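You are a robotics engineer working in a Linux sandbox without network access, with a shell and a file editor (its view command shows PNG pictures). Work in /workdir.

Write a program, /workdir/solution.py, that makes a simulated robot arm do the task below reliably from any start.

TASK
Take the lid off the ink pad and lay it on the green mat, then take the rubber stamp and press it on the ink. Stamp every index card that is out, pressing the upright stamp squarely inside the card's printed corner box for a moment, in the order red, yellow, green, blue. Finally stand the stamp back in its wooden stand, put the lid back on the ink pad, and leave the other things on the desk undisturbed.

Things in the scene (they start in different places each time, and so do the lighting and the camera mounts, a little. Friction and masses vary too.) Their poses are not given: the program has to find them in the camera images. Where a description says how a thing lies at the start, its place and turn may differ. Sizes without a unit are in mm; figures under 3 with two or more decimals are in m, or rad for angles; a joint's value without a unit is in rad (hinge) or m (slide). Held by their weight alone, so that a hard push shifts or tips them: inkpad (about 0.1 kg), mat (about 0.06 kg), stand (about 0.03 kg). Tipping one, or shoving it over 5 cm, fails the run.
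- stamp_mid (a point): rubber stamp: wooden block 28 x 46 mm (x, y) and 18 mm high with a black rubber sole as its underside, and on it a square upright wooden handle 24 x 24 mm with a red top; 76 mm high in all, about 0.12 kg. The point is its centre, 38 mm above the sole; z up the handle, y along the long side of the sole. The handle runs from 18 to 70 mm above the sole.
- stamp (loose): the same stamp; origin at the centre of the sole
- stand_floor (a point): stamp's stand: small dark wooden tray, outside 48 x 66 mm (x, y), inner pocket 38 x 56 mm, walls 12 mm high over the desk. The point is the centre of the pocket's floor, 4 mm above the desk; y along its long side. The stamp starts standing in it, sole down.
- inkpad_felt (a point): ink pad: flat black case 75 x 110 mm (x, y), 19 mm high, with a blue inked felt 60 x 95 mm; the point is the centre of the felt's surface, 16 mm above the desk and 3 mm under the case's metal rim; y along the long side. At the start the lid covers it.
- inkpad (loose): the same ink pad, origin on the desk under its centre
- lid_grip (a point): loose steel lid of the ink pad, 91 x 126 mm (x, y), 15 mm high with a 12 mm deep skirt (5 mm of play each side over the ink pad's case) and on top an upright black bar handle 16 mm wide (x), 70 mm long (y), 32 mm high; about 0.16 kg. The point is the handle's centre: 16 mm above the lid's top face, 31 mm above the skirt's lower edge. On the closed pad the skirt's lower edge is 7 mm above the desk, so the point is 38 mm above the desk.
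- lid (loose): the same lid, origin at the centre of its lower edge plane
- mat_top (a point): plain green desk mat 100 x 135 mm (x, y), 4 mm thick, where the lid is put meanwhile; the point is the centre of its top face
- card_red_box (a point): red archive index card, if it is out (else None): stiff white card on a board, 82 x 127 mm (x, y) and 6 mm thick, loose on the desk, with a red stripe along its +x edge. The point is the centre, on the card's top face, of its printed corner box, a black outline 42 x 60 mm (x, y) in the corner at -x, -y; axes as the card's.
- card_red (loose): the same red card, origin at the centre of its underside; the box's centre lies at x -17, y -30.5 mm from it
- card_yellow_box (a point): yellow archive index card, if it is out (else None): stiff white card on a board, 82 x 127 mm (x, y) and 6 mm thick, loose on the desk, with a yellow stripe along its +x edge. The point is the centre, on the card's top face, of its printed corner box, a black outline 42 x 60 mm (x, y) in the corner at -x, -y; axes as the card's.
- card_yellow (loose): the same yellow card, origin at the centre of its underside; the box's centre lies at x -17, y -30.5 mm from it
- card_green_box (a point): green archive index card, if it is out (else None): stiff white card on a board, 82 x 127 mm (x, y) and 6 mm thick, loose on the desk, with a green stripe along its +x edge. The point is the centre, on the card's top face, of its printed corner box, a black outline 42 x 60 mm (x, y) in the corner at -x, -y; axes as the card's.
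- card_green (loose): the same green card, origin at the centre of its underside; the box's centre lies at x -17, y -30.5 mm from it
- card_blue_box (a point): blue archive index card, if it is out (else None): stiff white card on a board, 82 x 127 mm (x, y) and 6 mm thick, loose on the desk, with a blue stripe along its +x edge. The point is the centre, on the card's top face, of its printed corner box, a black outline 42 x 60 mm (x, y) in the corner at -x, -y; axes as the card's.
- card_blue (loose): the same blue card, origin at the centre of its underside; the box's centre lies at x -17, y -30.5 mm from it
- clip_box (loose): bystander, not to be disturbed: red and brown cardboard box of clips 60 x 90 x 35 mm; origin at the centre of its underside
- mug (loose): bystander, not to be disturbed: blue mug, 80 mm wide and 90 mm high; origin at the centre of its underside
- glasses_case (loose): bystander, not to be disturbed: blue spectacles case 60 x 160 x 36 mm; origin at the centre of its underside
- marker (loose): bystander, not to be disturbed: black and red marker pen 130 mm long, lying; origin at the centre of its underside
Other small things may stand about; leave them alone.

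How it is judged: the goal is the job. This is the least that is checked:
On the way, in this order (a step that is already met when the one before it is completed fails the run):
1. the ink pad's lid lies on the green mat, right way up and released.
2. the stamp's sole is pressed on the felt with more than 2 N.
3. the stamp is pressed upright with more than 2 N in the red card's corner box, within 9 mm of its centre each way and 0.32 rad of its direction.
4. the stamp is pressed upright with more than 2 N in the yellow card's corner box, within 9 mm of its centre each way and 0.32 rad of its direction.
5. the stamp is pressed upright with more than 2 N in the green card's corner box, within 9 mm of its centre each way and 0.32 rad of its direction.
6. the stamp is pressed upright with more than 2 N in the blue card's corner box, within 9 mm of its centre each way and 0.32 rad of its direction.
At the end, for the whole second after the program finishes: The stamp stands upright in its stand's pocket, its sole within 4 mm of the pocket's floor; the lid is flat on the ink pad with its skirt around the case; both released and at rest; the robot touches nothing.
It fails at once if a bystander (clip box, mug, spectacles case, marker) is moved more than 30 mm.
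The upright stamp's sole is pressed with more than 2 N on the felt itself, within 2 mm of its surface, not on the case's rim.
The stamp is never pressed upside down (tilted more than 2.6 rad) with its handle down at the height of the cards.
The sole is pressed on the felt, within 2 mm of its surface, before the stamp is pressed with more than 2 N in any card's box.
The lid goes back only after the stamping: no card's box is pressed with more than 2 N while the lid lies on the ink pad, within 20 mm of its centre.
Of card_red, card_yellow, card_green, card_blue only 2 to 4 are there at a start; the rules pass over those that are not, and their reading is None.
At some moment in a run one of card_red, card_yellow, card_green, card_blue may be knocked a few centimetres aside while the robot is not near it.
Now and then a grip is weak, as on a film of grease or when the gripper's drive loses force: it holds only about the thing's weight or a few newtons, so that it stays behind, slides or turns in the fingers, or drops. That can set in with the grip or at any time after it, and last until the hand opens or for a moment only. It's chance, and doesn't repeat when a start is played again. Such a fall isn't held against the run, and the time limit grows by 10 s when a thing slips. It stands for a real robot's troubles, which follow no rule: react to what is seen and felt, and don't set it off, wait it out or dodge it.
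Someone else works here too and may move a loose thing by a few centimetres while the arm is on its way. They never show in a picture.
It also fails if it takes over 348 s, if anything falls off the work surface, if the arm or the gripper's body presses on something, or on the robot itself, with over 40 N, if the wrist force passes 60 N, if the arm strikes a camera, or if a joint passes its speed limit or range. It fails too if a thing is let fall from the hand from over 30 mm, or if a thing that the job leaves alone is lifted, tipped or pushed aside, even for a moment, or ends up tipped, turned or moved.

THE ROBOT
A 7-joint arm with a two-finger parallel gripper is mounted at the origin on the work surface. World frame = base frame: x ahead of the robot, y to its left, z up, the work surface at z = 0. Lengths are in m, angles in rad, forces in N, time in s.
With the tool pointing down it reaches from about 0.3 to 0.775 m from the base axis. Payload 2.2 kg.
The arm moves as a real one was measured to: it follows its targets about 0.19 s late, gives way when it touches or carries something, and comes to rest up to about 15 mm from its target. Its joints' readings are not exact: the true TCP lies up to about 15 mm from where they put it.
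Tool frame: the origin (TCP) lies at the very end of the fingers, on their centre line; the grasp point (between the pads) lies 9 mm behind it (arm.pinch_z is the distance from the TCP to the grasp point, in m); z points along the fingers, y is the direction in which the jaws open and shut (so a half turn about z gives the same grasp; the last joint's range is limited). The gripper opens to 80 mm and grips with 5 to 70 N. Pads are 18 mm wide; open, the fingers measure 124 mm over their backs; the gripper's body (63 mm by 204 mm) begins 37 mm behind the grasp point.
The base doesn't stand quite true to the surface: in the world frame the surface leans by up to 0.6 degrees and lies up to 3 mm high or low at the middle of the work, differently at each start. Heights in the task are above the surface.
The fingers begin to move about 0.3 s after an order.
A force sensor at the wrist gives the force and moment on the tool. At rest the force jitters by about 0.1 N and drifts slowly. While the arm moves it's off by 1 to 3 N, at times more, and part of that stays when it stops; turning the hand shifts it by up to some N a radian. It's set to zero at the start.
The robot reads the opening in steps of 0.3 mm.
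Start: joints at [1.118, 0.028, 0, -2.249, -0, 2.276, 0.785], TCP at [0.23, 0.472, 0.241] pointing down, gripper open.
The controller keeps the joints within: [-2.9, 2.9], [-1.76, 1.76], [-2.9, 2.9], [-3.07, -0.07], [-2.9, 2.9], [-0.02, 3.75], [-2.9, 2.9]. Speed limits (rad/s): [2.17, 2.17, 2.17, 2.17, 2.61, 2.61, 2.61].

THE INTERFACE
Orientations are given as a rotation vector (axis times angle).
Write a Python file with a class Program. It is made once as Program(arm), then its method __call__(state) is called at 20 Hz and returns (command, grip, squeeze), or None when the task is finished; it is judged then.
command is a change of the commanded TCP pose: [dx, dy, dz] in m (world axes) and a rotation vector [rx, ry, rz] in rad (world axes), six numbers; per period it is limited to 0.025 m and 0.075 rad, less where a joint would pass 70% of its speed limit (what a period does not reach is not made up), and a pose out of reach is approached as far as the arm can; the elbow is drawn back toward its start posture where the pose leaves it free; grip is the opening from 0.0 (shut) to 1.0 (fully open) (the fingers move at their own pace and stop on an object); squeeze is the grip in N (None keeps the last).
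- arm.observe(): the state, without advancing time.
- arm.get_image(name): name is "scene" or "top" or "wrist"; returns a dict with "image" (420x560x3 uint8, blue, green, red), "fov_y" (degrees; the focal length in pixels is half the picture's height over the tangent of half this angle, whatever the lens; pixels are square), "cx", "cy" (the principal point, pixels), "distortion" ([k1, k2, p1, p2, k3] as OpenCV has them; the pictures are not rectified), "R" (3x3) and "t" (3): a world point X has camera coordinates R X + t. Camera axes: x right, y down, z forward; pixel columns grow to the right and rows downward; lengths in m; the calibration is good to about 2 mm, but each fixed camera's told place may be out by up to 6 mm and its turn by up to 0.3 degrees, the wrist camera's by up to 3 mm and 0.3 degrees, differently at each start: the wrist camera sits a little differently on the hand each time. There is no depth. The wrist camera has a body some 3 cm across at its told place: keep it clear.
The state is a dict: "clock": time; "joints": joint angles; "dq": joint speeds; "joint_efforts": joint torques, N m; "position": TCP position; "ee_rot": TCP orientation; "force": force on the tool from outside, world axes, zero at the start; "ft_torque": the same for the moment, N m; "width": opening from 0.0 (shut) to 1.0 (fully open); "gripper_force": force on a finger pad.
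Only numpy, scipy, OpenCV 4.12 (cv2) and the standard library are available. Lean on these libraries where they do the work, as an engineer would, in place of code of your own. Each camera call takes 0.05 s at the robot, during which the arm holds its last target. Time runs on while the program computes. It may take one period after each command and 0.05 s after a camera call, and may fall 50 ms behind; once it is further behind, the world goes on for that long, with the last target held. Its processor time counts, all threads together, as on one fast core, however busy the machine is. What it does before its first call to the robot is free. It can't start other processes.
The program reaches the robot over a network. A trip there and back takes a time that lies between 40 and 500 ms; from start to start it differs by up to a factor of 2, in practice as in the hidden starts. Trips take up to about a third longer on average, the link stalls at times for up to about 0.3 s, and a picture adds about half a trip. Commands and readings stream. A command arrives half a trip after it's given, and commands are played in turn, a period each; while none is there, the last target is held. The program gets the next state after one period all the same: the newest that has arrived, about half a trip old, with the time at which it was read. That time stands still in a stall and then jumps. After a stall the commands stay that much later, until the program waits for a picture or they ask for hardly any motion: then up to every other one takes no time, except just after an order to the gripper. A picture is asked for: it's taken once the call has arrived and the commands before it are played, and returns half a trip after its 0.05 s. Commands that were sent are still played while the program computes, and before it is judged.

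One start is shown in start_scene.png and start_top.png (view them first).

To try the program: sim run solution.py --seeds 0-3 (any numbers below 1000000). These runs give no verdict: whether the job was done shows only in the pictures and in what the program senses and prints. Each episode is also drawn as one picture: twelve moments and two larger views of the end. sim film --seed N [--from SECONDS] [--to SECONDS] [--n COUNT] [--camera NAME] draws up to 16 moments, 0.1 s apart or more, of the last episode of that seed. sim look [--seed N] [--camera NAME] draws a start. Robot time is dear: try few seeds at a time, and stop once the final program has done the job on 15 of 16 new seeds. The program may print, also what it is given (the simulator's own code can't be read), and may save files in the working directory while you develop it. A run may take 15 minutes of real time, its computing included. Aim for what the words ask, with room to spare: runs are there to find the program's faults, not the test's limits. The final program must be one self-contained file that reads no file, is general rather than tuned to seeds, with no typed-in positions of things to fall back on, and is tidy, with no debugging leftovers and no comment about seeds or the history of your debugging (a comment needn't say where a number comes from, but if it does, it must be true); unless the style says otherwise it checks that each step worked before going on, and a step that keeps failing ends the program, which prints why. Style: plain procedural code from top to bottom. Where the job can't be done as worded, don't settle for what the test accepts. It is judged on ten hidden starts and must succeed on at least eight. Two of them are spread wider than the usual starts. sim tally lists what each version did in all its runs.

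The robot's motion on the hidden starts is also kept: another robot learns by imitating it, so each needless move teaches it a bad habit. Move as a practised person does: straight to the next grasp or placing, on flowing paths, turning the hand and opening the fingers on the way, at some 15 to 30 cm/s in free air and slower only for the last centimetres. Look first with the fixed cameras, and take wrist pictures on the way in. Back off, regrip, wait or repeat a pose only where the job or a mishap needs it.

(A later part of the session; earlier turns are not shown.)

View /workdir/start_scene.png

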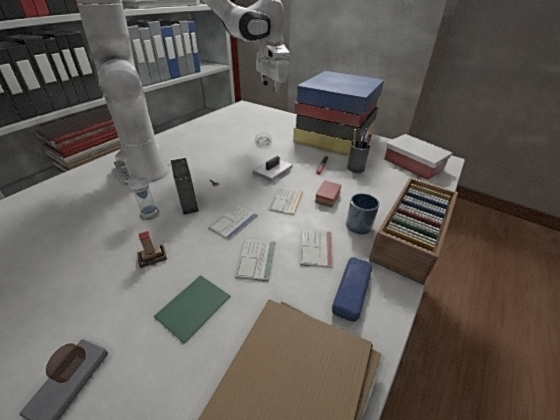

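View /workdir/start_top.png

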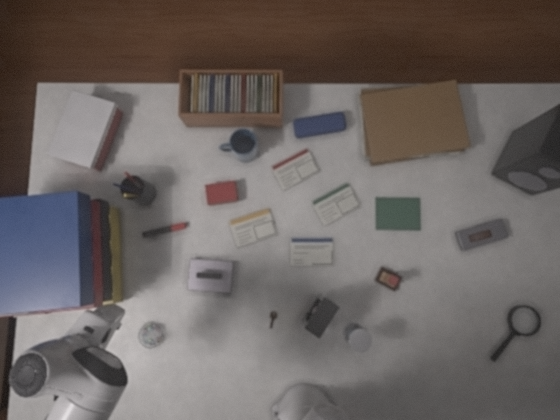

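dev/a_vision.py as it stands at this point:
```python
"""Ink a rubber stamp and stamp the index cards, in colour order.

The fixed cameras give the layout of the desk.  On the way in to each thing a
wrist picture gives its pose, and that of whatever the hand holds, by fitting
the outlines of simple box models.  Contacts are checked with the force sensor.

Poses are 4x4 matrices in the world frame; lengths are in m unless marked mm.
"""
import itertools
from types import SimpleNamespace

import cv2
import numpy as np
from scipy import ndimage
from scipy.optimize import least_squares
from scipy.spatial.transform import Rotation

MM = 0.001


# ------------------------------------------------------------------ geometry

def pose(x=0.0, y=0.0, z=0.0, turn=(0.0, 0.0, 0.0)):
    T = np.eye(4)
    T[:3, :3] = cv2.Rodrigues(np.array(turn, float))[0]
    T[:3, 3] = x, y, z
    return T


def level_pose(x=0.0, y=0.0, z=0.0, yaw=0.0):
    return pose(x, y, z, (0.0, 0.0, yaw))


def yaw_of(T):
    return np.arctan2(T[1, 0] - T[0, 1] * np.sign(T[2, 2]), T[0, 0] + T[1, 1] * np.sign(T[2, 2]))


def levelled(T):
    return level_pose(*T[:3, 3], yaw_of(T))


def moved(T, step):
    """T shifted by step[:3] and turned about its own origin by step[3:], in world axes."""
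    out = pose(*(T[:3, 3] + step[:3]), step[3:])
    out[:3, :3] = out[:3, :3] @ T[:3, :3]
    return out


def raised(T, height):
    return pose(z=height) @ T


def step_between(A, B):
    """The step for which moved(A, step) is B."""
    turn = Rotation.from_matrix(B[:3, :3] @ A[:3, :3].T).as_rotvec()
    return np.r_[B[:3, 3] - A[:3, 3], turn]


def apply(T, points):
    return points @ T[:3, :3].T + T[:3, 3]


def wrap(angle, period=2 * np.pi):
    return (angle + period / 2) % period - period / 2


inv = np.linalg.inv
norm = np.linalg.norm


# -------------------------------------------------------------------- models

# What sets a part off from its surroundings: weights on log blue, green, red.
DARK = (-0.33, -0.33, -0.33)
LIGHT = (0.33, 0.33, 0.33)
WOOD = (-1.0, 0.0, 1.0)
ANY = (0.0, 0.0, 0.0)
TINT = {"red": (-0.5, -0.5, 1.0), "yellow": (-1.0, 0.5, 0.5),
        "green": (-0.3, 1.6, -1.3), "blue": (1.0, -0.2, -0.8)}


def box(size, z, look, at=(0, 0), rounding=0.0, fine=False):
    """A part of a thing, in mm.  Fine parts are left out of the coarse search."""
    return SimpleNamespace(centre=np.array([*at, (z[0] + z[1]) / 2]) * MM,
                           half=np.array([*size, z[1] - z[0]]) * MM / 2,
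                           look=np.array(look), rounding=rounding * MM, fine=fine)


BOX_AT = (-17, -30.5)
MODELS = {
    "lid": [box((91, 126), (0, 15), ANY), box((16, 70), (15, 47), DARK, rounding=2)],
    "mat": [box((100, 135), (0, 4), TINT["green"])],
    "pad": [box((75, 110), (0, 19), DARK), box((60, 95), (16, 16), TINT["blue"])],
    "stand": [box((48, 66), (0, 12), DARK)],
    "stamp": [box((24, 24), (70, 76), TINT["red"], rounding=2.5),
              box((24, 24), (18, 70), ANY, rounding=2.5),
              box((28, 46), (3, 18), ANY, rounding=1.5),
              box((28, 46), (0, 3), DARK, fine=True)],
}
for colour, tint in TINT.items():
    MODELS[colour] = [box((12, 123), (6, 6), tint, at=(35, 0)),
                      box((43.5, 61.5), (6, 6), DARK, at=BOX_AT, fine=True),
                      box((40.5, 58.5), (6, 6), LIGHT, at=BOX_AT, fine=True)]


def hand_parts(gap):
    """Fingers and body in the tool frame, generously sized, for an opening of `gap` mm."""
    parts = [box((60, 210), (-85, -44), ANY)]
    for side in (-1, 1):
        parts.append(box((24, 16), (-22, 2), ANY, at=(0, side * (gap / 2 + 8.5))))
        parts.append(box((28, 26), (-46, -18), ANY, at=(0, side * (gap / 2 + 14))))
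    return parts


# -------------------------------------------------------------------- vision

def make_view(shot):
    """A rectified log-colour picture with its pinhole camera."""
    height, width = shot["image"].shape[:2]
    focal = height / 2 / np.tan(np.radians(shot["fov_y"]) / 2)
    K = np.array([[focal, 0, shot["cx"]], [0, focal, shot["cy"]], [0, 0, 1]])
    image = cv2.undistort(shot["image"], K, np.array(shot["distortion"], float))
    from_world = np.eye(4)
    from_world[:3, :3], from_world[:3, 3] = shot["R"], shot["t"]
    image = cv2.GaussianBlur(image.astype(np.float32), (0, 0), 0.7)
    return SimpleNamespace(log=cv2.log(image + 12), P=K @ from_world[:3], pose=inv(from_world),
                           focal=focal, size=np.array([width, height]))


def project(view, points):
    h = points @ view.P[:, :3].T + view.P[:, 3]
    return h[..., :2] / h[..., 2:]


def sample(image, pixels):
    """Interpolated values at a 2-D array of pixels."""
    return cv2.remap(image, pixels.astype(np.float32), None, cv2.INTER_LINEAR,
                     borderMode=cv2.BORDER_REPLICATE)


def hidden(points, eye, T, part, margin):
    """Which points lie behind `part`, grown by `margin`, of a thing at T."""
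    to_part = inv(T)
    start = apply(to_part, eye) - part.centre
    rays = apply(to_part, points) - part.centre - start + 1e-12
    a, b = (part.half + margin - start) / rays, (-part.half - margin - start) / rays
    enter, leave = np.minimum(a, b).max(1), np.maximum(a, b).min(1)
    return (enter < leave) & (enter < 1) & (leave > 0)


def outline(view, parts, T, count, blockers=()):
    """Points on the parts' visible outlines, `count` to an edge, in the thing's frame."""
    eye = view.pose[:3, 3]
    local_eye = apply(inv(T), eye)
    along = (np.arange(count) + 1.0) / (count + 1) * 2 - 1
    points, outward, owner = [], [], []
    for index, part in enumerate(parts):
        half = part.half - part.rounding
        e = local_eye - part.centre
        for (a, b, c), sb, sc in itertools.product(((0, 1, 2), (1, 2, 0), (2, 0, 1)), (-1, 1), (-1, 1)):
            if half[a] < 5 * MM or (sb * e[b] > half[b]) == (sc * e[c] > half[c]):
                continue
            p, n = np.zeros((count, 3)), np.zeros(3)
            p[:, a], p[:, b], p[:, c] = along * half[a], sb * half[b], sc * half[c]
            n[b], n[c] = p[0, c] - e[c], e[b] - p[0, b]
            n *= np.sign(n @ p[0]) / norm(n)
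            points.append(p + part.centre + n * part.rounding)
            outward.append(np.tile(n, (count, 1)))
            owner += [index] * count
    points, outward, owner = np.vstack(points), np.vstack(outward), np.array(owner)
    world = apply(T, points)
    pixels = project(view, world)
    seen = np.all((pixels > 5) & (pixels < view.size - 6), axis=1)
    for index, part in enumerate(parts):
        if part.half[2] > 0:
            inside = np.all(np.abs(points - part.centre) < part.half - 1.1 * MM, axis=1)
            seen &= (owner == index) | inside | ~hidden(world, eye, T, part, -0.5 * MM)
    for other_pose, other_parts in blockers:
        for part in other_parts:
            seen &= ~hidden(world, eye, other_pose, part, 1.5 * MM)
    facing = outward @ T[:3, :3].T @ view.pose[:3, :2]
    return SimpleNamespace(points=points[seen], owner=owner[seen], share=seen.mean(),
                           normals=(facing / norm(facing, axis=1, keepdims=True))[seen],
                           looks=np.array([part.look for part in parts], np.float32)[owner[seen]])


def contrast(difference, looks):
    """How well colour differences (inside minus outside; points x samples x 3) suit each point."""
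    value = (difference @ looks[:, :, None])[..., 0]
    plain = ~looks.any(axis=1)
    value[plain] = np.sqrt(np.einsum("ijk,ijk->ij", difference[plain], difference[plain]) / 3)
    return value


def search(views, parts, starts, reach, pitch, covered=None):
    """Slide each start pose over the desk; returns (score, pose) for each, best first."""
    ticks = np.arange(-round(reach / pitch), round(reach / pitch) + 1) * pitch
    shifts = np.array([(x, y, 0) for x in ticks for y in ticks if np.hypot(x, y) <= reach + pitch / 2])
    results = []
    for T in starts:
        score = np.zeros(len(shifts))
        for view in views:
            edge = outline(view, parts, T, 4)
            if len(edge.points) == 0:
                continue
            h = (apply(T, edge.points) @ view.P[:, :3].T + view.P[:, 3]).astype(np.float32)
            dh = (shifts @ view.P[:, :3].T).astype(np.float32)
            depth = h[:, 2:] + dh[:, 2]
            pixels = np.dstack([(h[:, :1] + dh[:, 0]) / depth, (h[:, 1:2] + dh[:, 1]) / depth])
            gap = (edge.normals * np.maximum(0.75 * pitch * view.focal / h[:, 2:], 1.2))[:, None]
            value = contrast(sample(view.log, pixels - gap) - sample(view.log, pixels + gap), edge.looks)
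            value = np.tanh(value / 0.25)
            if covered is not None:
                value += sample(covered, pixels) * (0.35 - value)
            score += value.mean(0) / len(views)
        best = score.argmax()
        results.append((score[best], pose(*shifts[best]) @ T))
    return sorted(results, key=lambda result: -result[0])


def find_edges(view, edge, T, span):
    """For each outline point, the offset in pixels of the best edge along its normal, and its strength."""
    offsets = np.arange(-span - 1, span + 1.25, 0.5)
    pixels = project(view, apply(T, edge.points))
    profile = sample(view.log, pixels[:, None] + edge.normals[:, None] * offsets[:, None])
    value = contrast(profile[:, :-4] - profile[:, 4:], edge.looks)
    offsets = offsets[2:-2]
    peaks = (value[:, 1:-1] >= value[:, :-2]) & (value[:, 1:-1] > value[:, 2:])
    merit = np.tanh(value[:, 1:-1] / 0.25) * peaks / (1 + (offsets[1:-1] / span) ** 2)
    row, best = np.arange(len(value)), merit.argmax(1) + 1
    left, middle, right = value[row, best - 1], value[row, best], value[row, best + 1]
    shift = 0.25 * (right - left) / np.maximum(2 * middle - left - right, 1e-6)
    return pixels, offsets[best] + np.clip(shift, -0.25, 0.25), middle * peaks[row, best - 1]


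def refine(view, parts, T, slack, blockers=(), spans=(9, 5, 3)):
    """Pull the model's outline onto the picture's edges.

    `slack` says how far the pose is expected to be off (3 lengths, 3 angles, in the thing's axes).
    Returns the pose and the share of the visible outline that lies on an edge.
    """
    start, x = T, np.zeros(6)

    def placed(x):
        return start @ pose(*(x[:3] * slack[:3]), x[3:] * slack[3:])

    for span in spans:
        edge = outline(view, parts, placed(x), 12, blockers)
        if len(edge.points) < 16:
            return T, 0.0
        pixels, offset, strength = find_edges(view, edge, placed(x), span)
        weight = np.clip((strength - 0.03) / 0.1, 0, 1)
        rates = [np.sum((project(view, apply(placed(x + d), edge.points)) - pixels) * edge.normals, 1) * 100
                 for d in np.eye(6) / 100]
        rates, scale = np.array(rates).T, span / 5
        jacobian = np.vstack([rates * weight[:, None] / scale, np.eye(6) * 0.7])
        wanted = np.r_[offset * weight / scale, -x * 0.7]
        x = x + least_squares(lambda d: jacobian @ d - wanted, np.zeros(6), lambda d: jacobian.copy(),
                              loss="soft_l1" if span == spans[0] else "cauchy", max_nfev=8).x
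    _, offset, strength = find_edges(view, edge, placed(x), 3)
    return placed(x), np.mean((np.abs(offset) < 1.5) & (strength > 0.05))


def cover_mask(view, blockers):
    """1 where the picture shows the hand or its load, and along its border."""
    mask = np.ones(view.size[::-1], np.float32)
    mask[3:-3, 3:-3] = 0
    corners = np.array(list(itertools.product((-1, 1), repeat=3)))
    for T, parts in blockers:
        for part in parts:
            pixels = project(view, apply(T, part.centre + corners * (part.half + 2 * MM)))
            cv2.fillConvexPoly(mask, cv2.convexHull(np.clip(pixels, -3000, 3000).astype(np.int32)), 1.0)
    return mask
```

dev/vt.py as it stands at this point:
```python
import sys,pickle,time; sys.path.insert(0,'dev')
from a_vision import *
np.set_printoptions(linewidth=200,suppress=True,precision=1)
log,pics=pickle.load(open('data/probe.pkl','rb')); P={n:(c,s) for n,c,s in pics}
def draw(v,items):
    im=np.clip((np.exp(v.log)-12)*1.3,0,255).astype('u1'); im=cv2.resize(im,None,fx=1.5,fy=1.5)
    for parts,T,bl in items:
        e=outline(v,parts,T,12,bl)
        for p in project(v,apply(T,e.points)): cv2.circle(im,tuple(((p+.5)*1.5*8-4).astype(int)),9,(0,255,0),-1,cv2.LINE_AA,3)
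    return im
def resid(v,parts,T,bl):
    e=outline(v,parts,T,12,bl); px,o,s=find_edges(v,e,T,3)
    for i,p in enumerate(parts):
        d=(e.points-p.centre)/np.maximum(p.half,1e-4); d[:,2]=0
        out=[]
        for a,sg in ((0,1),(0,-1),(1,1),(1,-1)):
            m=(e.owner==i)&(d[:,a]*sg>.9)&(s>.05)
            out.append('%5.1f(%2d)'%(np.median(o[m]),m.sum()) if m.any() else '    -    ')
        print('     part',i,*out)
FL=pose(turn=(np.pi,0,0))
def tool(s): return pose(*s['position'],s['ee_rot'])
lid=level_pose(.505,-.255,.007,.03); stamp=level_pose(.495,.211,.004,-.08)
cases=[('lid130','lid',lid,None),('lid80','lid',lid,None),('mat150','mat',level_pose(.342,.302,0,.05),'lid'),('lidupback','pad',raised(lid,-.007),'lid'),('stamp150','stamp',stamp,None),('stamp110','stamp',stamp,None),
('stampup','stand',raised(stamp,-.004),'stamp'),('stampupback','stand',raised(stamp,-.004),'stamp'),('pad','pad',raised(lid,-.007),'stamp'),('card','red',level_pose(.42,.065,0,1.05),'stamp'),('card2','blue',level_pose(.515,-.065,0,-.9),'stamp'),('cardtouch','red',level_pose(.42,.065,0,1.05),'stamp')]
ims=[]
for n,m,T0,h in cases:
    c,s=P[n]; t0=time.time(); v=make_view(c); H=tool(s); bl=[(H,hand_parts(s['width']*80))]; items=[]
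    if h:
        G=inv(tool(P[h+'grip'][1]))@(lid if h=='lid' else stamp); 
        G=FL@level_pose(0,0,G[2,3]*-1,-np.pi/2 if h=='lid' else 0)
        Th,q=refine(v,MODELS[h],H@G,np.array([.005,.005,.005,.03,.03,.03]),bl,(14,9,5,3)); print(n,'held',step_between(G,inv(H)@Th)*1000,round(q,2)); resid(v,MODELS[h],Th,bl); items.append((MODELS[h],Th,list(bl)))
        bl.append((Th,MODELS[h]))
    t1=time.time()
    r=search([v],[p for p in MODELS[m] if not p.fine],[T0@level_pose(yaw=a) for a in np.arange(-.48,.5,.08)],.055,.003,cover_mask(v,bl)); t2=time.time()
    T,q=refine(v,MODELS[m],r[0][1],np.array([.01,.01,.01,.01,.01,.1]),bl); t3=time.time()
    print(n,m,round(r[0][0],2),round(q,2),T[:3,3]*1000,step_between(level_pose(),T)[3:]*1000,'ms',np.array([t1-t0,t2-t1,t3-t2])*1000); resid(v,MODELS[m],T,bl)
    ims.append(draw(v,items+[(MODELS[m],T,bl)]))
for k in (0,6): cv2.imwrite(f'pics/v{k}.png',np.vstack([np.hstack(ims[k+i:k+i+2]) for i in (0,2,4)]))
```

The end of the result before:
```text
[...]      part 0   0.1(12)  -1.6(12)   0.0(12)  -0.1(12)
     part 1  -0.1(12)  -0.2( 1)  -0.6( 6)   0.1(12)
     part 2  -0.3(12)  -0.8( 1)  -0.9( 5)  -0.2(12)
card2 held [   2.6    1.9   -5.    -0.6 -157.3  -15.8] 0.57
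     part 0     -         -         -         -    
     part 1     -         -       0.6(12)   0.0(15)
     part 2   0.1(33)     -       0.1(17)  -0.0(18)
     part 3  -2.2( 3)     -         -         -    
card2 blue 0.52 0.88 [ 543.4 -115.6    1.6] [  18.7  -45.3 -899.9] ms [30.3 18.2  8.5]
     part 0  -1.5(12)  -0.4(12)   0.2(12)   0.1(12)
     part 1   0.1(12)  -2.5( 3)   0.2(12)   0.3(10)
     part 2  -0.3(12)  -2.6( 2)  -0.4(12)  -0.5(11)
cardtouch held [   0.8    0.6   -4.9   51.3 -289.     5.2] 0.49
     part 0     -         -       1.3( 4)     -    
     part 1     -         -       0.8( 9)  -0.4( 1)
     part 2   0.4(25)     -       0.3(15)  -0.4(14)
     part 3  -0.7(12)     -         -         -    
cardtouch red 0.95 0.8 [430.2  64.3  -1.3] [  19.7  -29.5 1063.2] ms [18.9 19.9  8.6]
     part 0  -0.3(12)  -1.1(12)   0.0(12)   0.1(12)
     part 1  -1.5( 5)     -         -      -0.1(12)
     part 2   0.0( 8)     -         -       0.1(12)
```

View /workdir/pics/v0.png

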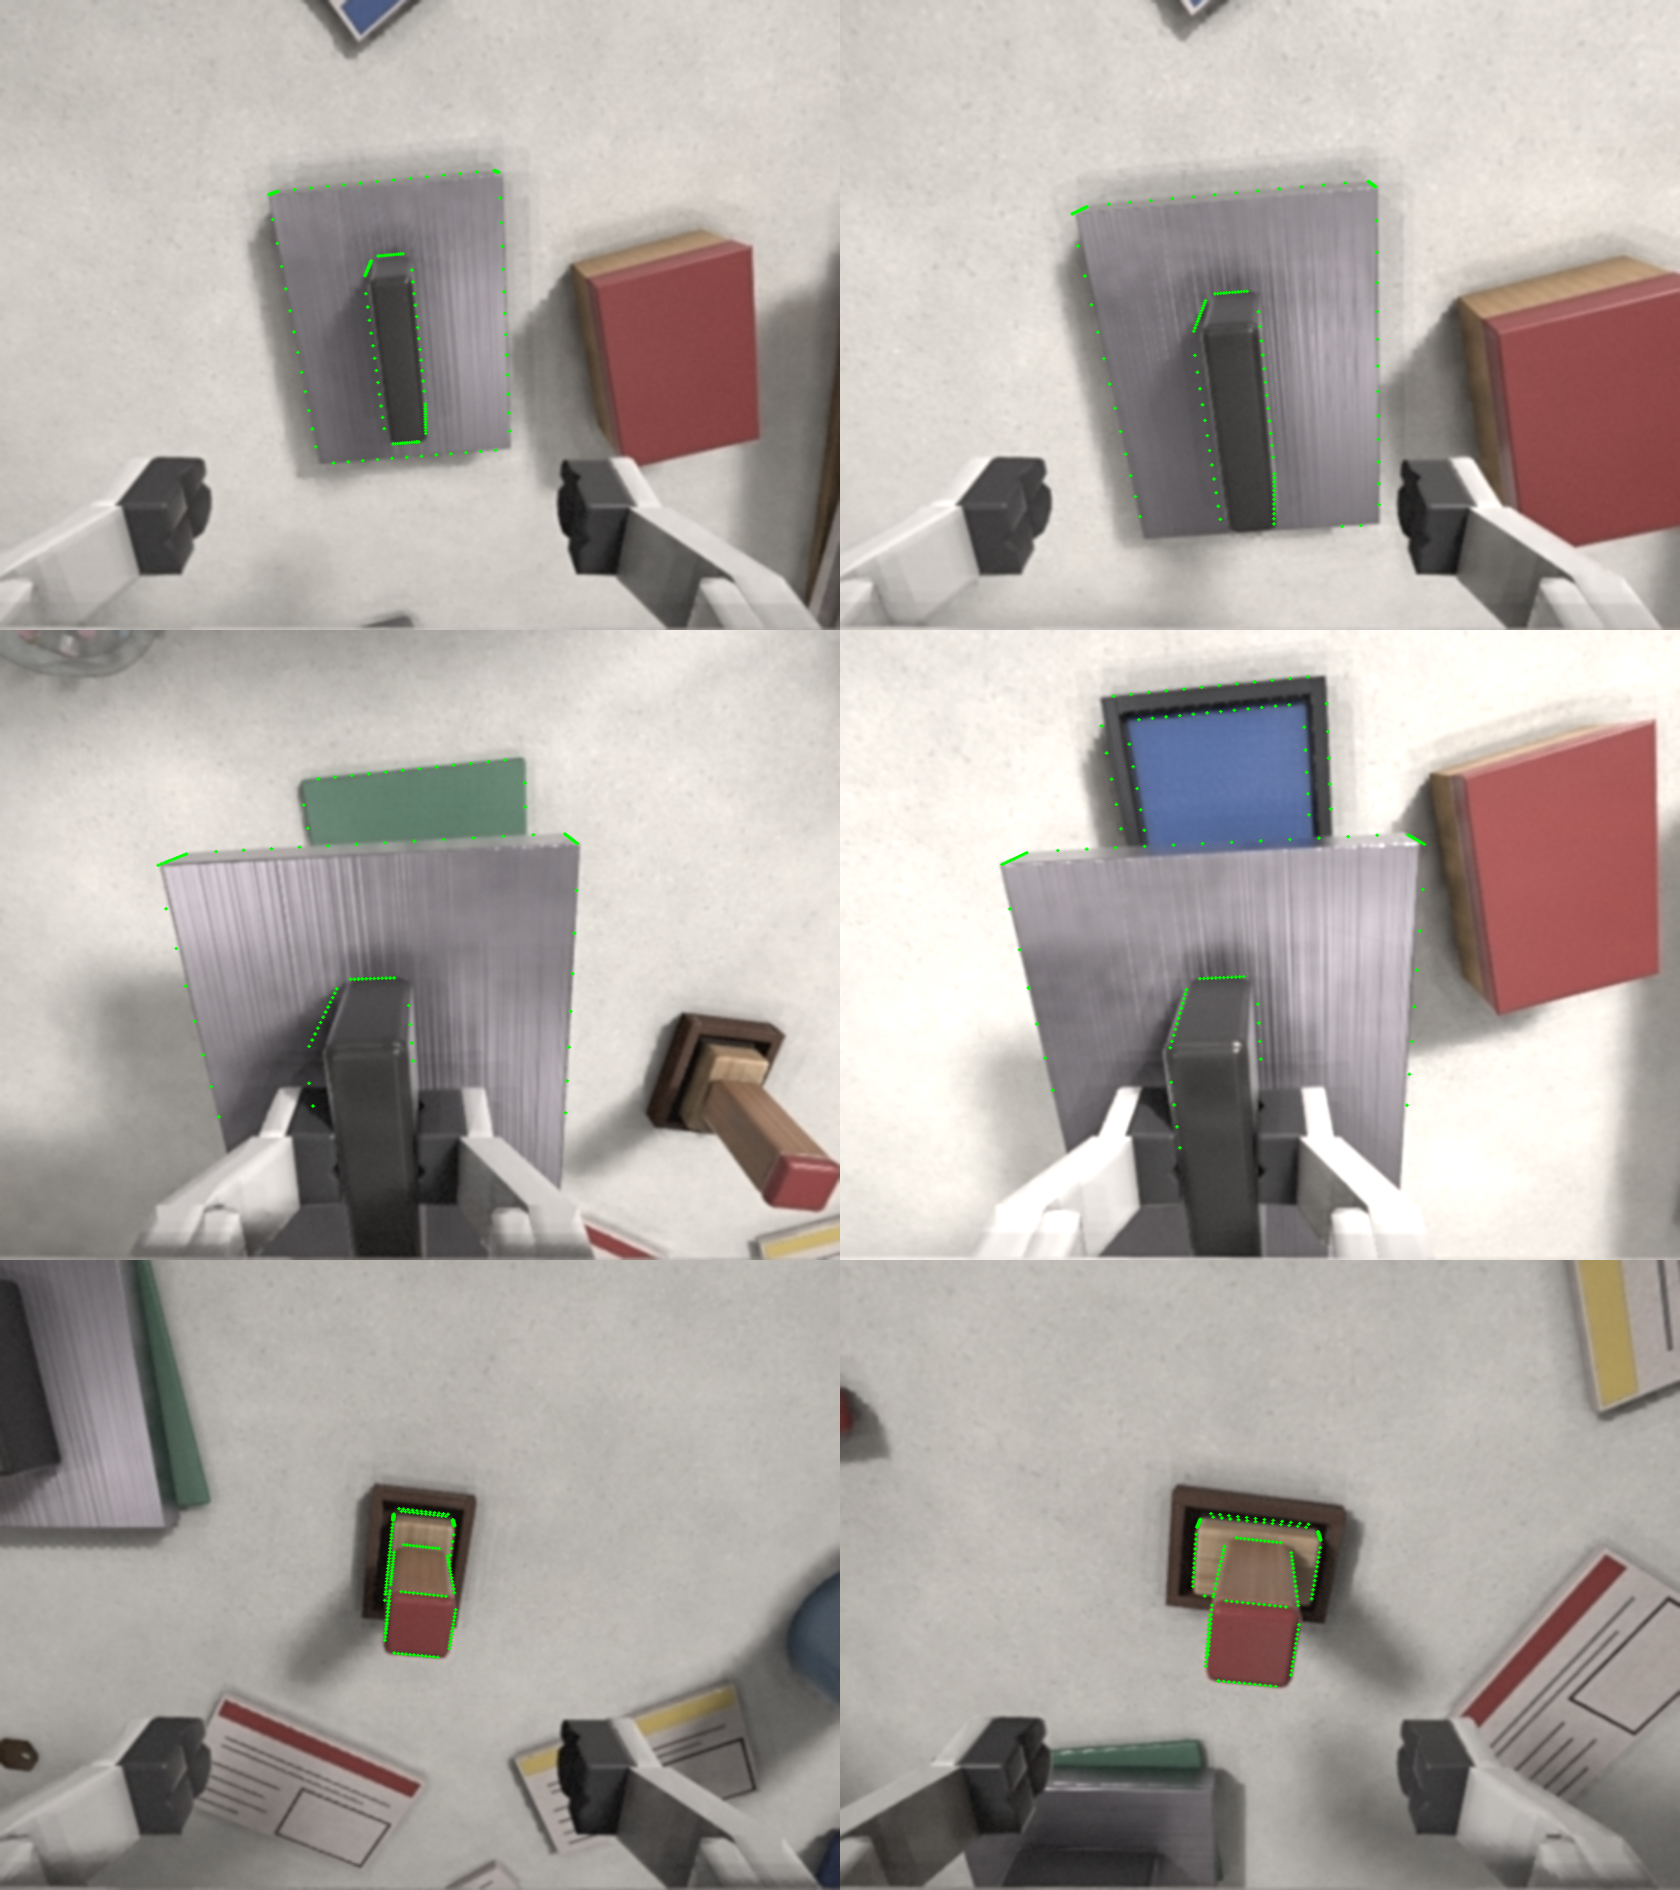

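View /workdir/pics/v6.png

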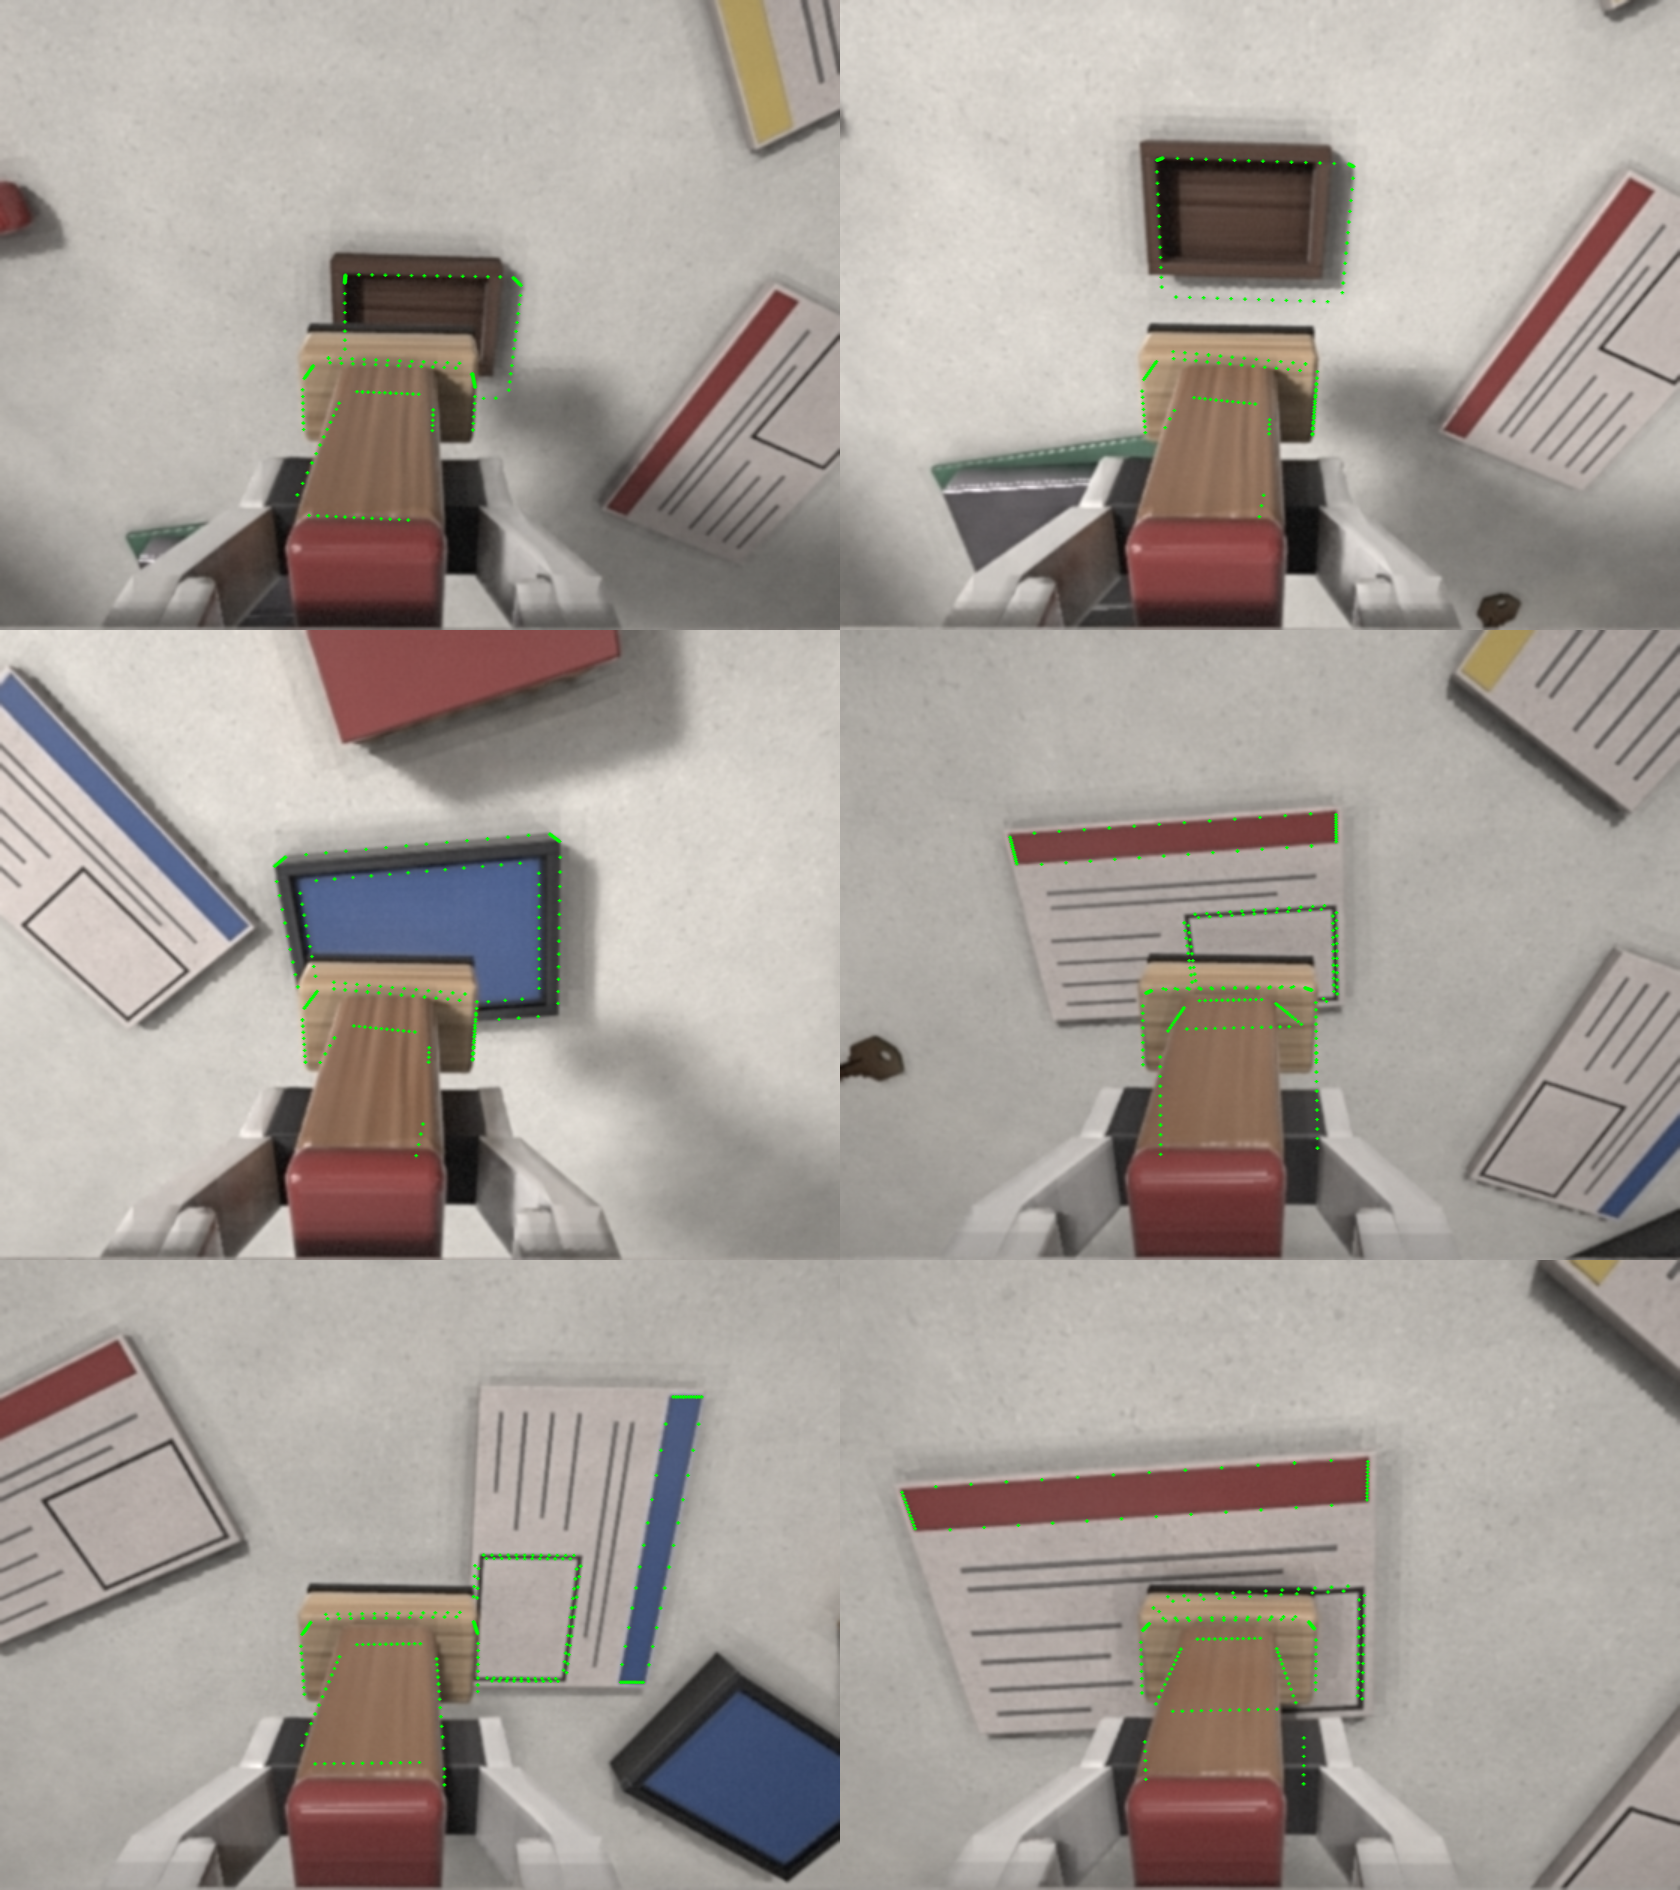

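```bash
cd /workdir; python3 - <<'E'
s=open('dev/a_vision.py').read()
def rep(a,b):
    global s
    assert a in s,a
    s=s.replace(a,b)
rep('WOOD = (-1.0, 0.0, 1.0)\n','DARK_WOOD = (-1.1, -0.1, 0.9)\nPALE_WOOD = (-0.9, 0.1, 1.1)\n')
rep('(0, 12), DARK)','(0, 12), DARK_WOOD)')
rep('box((28, 46), (3, 18), ANY, rounding=1.5)','box((28, 46), (3, 18), PALE_WOOD, rounding=1.5)')
rep('"lid": [box((91, 126), (0, 15), ANY), box((16, 70), (15, 47), DARK, rounding=2)],','"lid": [box((91, 126), (15, 15), ANY), box((16, 70), (15, 47), DARK, rounding=2),\n            box((91, 126), (0, 15), ANY, fine=True)],')
rep('return SimpleNamespace(log=cv2.log(image + 12), P=','return SimpleNamespace(image=image, log=cv2.log(image + 12), P=')
rep('def outline(view, parts, T, count, blockers=()):\n    """Points on the parts\' visible outlines, `count` to an edge, in the thing\'s frame."""','def outline(view, parts, T, spacing, blockers=()):\n    """Points on the parts\' visible outlines, about `spacing` apart, in the thing\'s frame."""')
rep('    along = (np.arange(count) + 1.0) / (count + 1) * 2 - 1\n','')
rep('''            if half[a] < 5 * MM or (sb * e[b] > half[b]) == (sc * e[c] > half[c]):
                continue
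''','''            if (sb * e[b] > half[b]) == (sc * e[c] > half[c]):
                continue
            length = 2 * half[a] * np.hypot(e[b], e[c]) / norm(e)
            if length < 8 * MM:
                continue
            count = int(length / spacing) + 3
            along = (np.arange(count) + 1.0) / (count + 1) * 2 - 1
''')
a=s.index('def search(');b=s.index('        for view in views:')
s=s[:a]+'''def disc(reach, pitch):
    """A grid of shifts along x and y."""
    ticks = np.arange(-round(reach / pitch), round(reach / pitch) + 1) * pitch
    return np.array([(x, y, 0) for x in ticks for y in ticks if np.hypot(x, y) <= reach + pitch / 2])


def search(views, parts, starts, shifts, covered=None):
    """Try each start pose at each shift; returns (score, pose) for each start, best first."""
    parts = [part for part in parts if not part.fine]
    pitch = norm(shifts[1] - shifts[0])
    results = []
    for T in starts:
        score = np.zeros(len(shifts))
'''+s[b:]
rep('outline(view, parts, T, 4)','outline(view, parts, T, 40 * MM)')
rep('outline(view, parts, placed(x), 12, blockers)','outline(view, parts, placed(x), 4 * MM, blockers)')
a=s.index('    left, middle, right');b=s.index('def refine')
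s=s[:a]+'''    offset, strength = offsets[best], value[row, best] * peaks[row, best - 1]
    # The edge lies where the colour is half way from the inside's to the outside's.
    across = offset[:, None] + np.linspace(-2, 2, 9)
    colours = sample(view.image, pixels[:, None] + edge.normals[:, None] * across[..., None])
    change = colours[:, :1] - colours[:, -1:]
    inside = np.sum((colours - colours[:, -1:]) * change, 2) / (np.sum(change ** 2, 2) + 1e-3)
    return pixels, offset + 0.5 * np.clip(inside, 0, 1).sum(1) - 2.25, strength


'''+s[b:]
rep('rates, scale = np.array(rates).T, span / 5','rates, scale = np.array(rates).T, span / 4')
rep('np.eye(6) * 0.7]','np.eye(6)]'); rep('-x * 0.7]','-x]')
rep('''        x = x + least_squares(lambda d: jacobian @ d - wanted, np.zeros(6), lambda d: jacobian.copy(),
                              loss="soft_l1" if span == spans[0] else "cauchy", max_nfev=8).x
''','''        x = x + least_squares(lambda d: jacobian @ d - wanted, np.zeros(6), lambda d: jacobian.copy(),
                              loss="soft_l1" if span == spans[0] else "cauchy", max_nfev=10).x
''')
rep('''    for span in spans:
        edge''','''    for span in spans:
        edge''')
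open('dev/a_vision.py','w').write(s)
s=open('dev/vt.py').read()
s=s.replace('T,12,bl','T,.004,bl')
rep("Th,q=refine(v,MODELS[h],H@G,np.array([.005,.005,.005,.03,.03,.03]),bl,(14,9,5,3))","r=search([v],MODELS[h],[H@pose(0,0,-.009,(0,a,0))@pose(0,y,.009)@G for a in np.arange(-.1,.11,.05) for y in(-.002,0,.002)],disc(.014,.002)[:,[0,2,1]]@H[:3,:3].T,cover_mask(v,bl[:0])); sl=np.r_[.003,.003,.003,np.abs(G[1,:3])*.02+.001];Th,q=refine(v,MODELS[h],r[0][1],sl,bl)")
rep(",.055,.003,cover",",disc(.055,.003),cover"); rep('[.01,.01,.01,.01,.01,.1]','[.01,.01,.005,.001,.001,.1]')
open('dev/vt.py','w').write(s)
E
OMP_NUM_THREADS=1 python3 dev/vt.py
```

View /workdir/pics/v6.png

```text
lid130 lid 0.57 0.75 [ 508.7 -260.3    7.6] [-39.2  11.8  89.2] ms [12.9 43.1 16.8]
     part 0   0.0(34)   0.0(32)   1.2(27)   0.1(25)
     part 1  -2.3(23)  -0.3(22)  -2.2( 6)  -1.1(10)
     part 2  -0.0(34)  -0.0(32)  -0.6(26)   0.1(25)
lid80 lid 0.59 0.83 [ 509.1 -259.8    7.1] [-22.   16.7  92.4] ms [ 6.4 41.2 12.6]
     part 0  -0.1(32)   0.1(29)  -0.7(24)   0.2( 6)
     part 1   0.7(16)  -0.2(21)  -1.4( 9)     -    
     part 2  -0.1(33)   0.1(31)   1.0(27)   0.2( 6)
mat150 held [ -3.9   1.4  -1.5   1.  -98.6 -31.9] 0.62
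     part 0  -0.0(17)  -0.1(12)   1.1(18)     -    
     part 1   0.5( 6)  -0.5( 9)   2.4( 4)     -    
     part 2  -0.0(18)  -0.0(12)  -0.7(19)     -    
mat150 mat 0.49 1.0 [351.6 303.2   3.7] [  0.    0.  102.1] ms [39.1 23.3  7.8]
     part 0  -0.0( 9)  -0.0( 7)   0.0(29)     -    
lidupback held [-1.4  1.4  0.4 -0.2 70.3 -0.7] 0.5
     part 0  -0.5( 8)  -0.1(15)   0.4(19)     -    
     part 1  -1.5( 5)  -0.5(12)  -1.2(12)     -    
     part 2   0.6(13)  -0.0(16)  -0.2(12)     -    
lidupback pad 0.6 0.89 [ 507.1 -261.3   -0. ] [ 0.   0.  77.3] ms [34.1 35.2  8.9]
     part 0   0.0(14)  -0.4(11)  -0.2(23)     -    
     part 1   0.7(10)   0.5(10)   1.2(17)     -    
stamp150 stamp 0.86 0.68 [505.4 208.4   7.6] [  -0.2   -0.3 -140.8] ms [ 5.1 34.5 10.9]
     part 0  -0.2( 7)   0.2( 7)   0.1( 7)   0.1( 7)
     part 1  -0.0( 7)   1.5(14)  -0.3( 6)     -    
     part 2   0.6( 5)  -0.5(13)   0.2( 9)     -    
     part 3     -       2.1( 2)     -         -    
stamp110 stamp 0.86 0.8 [507.1 205.2   8.8] [  -0.3   -0.4 -101.2] ms [ 3.9 36.   9.4]
     part 0  -0.4( 7)  -0.1( 7)  -0.5( 7)  -0.4( 7)
     part 1   0.1( 7)     -       0.3(10)   0.1( 7)
     part 2  -0.1(13)  -1.0( 1)   0.2( 8)   0.4( 8)
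     part 3   2.8( 6)     -         -         -    
stampup held [10.8  1.7 -3.2 -0.1 -5.4  0.2] 0.82
     part 0  -0.1( 7)     -         -         -    
     part 1  -0.3( 5)     -       0.1(10)   0.1(11)
     part 2  -0.1(13)     -      -0.4( 8)  -2.2( 2)
     part 3   0.1(14)     -         -         -    
stampup stand 0.66 1.0 [506.7 208.2   4.3] [   0.    -0.  -101.9] ms [35.9 18.1  6.8]
     part 0   0.0(19)     -       0.0( 7)   0.3(14)
stampupback held [11.1  1.7 -3.   0.1 -2.6  0.1] 0.88
     part 0   0.1( 7)     -         -         -    
     part 1  -0.2( 7)     -       0.2(10)   0.1(11)
     part 2  -0.8(13)     -      -0.1( 8)  -0.9( 1)
     part 3   0.9(14)     -         -         -    
stampupback stand 0.75 1.0 [506.5 209.2   4.4] [  0.    0.  -97.4] ms [33.4 18.6  8.3]
     part 0  -0.2(19)  -0.1(19)   0.2(14)   0.5(14)
pad held [11.   1.7 -3.3  0.1 -3.3  0.2] 0.9
     part 0   0.1( 7)     -         -         -    
     part 1  -0.4( 5)     -       0.7(10)   0.1(11)
     part 2  -0.8(13)     -      -0.5( 8)  -0.6( 3)
     part 3   0.9(14)     -         -         -    
pad pad 0.7 0.91 [ 510.8 -265.1    0.8] [-0.1  0.4 76.5] ms [37.9 34.6  9.3]
     part 0  -0.2(32)   0.1( 9)  -0.2(13)  -0.4(22)
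     part 1   0.9(26)   1.6( 6)   1.4( 6)   1.2(19)
card held [11.1  1.5 -2.7  0.1  2.6  0.3] 0.85
     part 0   0.1( 7)     -         -         -    
     part 1  -0.3( 3)     -      -0.1( 9)   0.2( 9)
     part 2  -0.7(13)     -       0.1( 8)  -0.7( 5)
     part 3   0.8(14)     -         -         -    
card red 0.92 0.97 [430.6  62.1  -0.6] [   0.2   -0.  1061.4] ms [40.8 20.   9.5]
     part 0  -0.2(33)  -0.5(33)   0.3( 7)   0.3( 7)
     part 1   0.2(18)  -1.0( 1)  -0.9( 4)   0.1(12)
     part 2  -0.8(17)  -2.0( 1)  -1.8( 4)  -0.8(12)
card2 held [10.9  1.6 -2.6  0.1  2.2  0.2] 0.88
     part 0  -0.0( 7)     -         -         -    
     part 1  -0.3( 5)     -      -0.1(10)   0.1(11)
     part 2  -0.6(13)     -      -0.2( 8)  -1.1( 7)
     part 3   0.9(14)     -         -         -    
card2 blue 0.5 0.92 [ 543.5 -117.    -0.8] [   0.1   -0.4 -915.3] ms [48.8 20.7 10.5]
     part 0   0.1(32)  -0.1(32)   2.4( 7)   0.2( 7)
     part 1  -0.1(16)  -0.6( 3)  -0.0(13)  -0.2(12)
     part 2  -1.2(16)  -1.6( 3)  -0.9(12)  -1.6(11)
cardtouch held [10.6  1.5 -2.6  0.2 -4.8  0.2] 0.88
     part 0   0.1( 7)     -         -         -    
     part 1   0.8( 2)     -      -0.5(10)   0.2( 9)
     part 2  -0.6(13)     -       0.4( 8)  -1.0( 8)
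     part 3   0.7(14)     -         -         -    
cardtouch red 0.95 1.0 [429.9  64.3  -0.1] [   0.    -0.  1063.1] ms [49.8 21.9  9. ]
     part 0  -0.2(32)  -0.4(32)   0.0( 7)   1.2( 7)
     part 1  -0.3( 3)     -         -       0.2(12)
     part 2  -0.8( 3)     -         -      -0.4(11)
```

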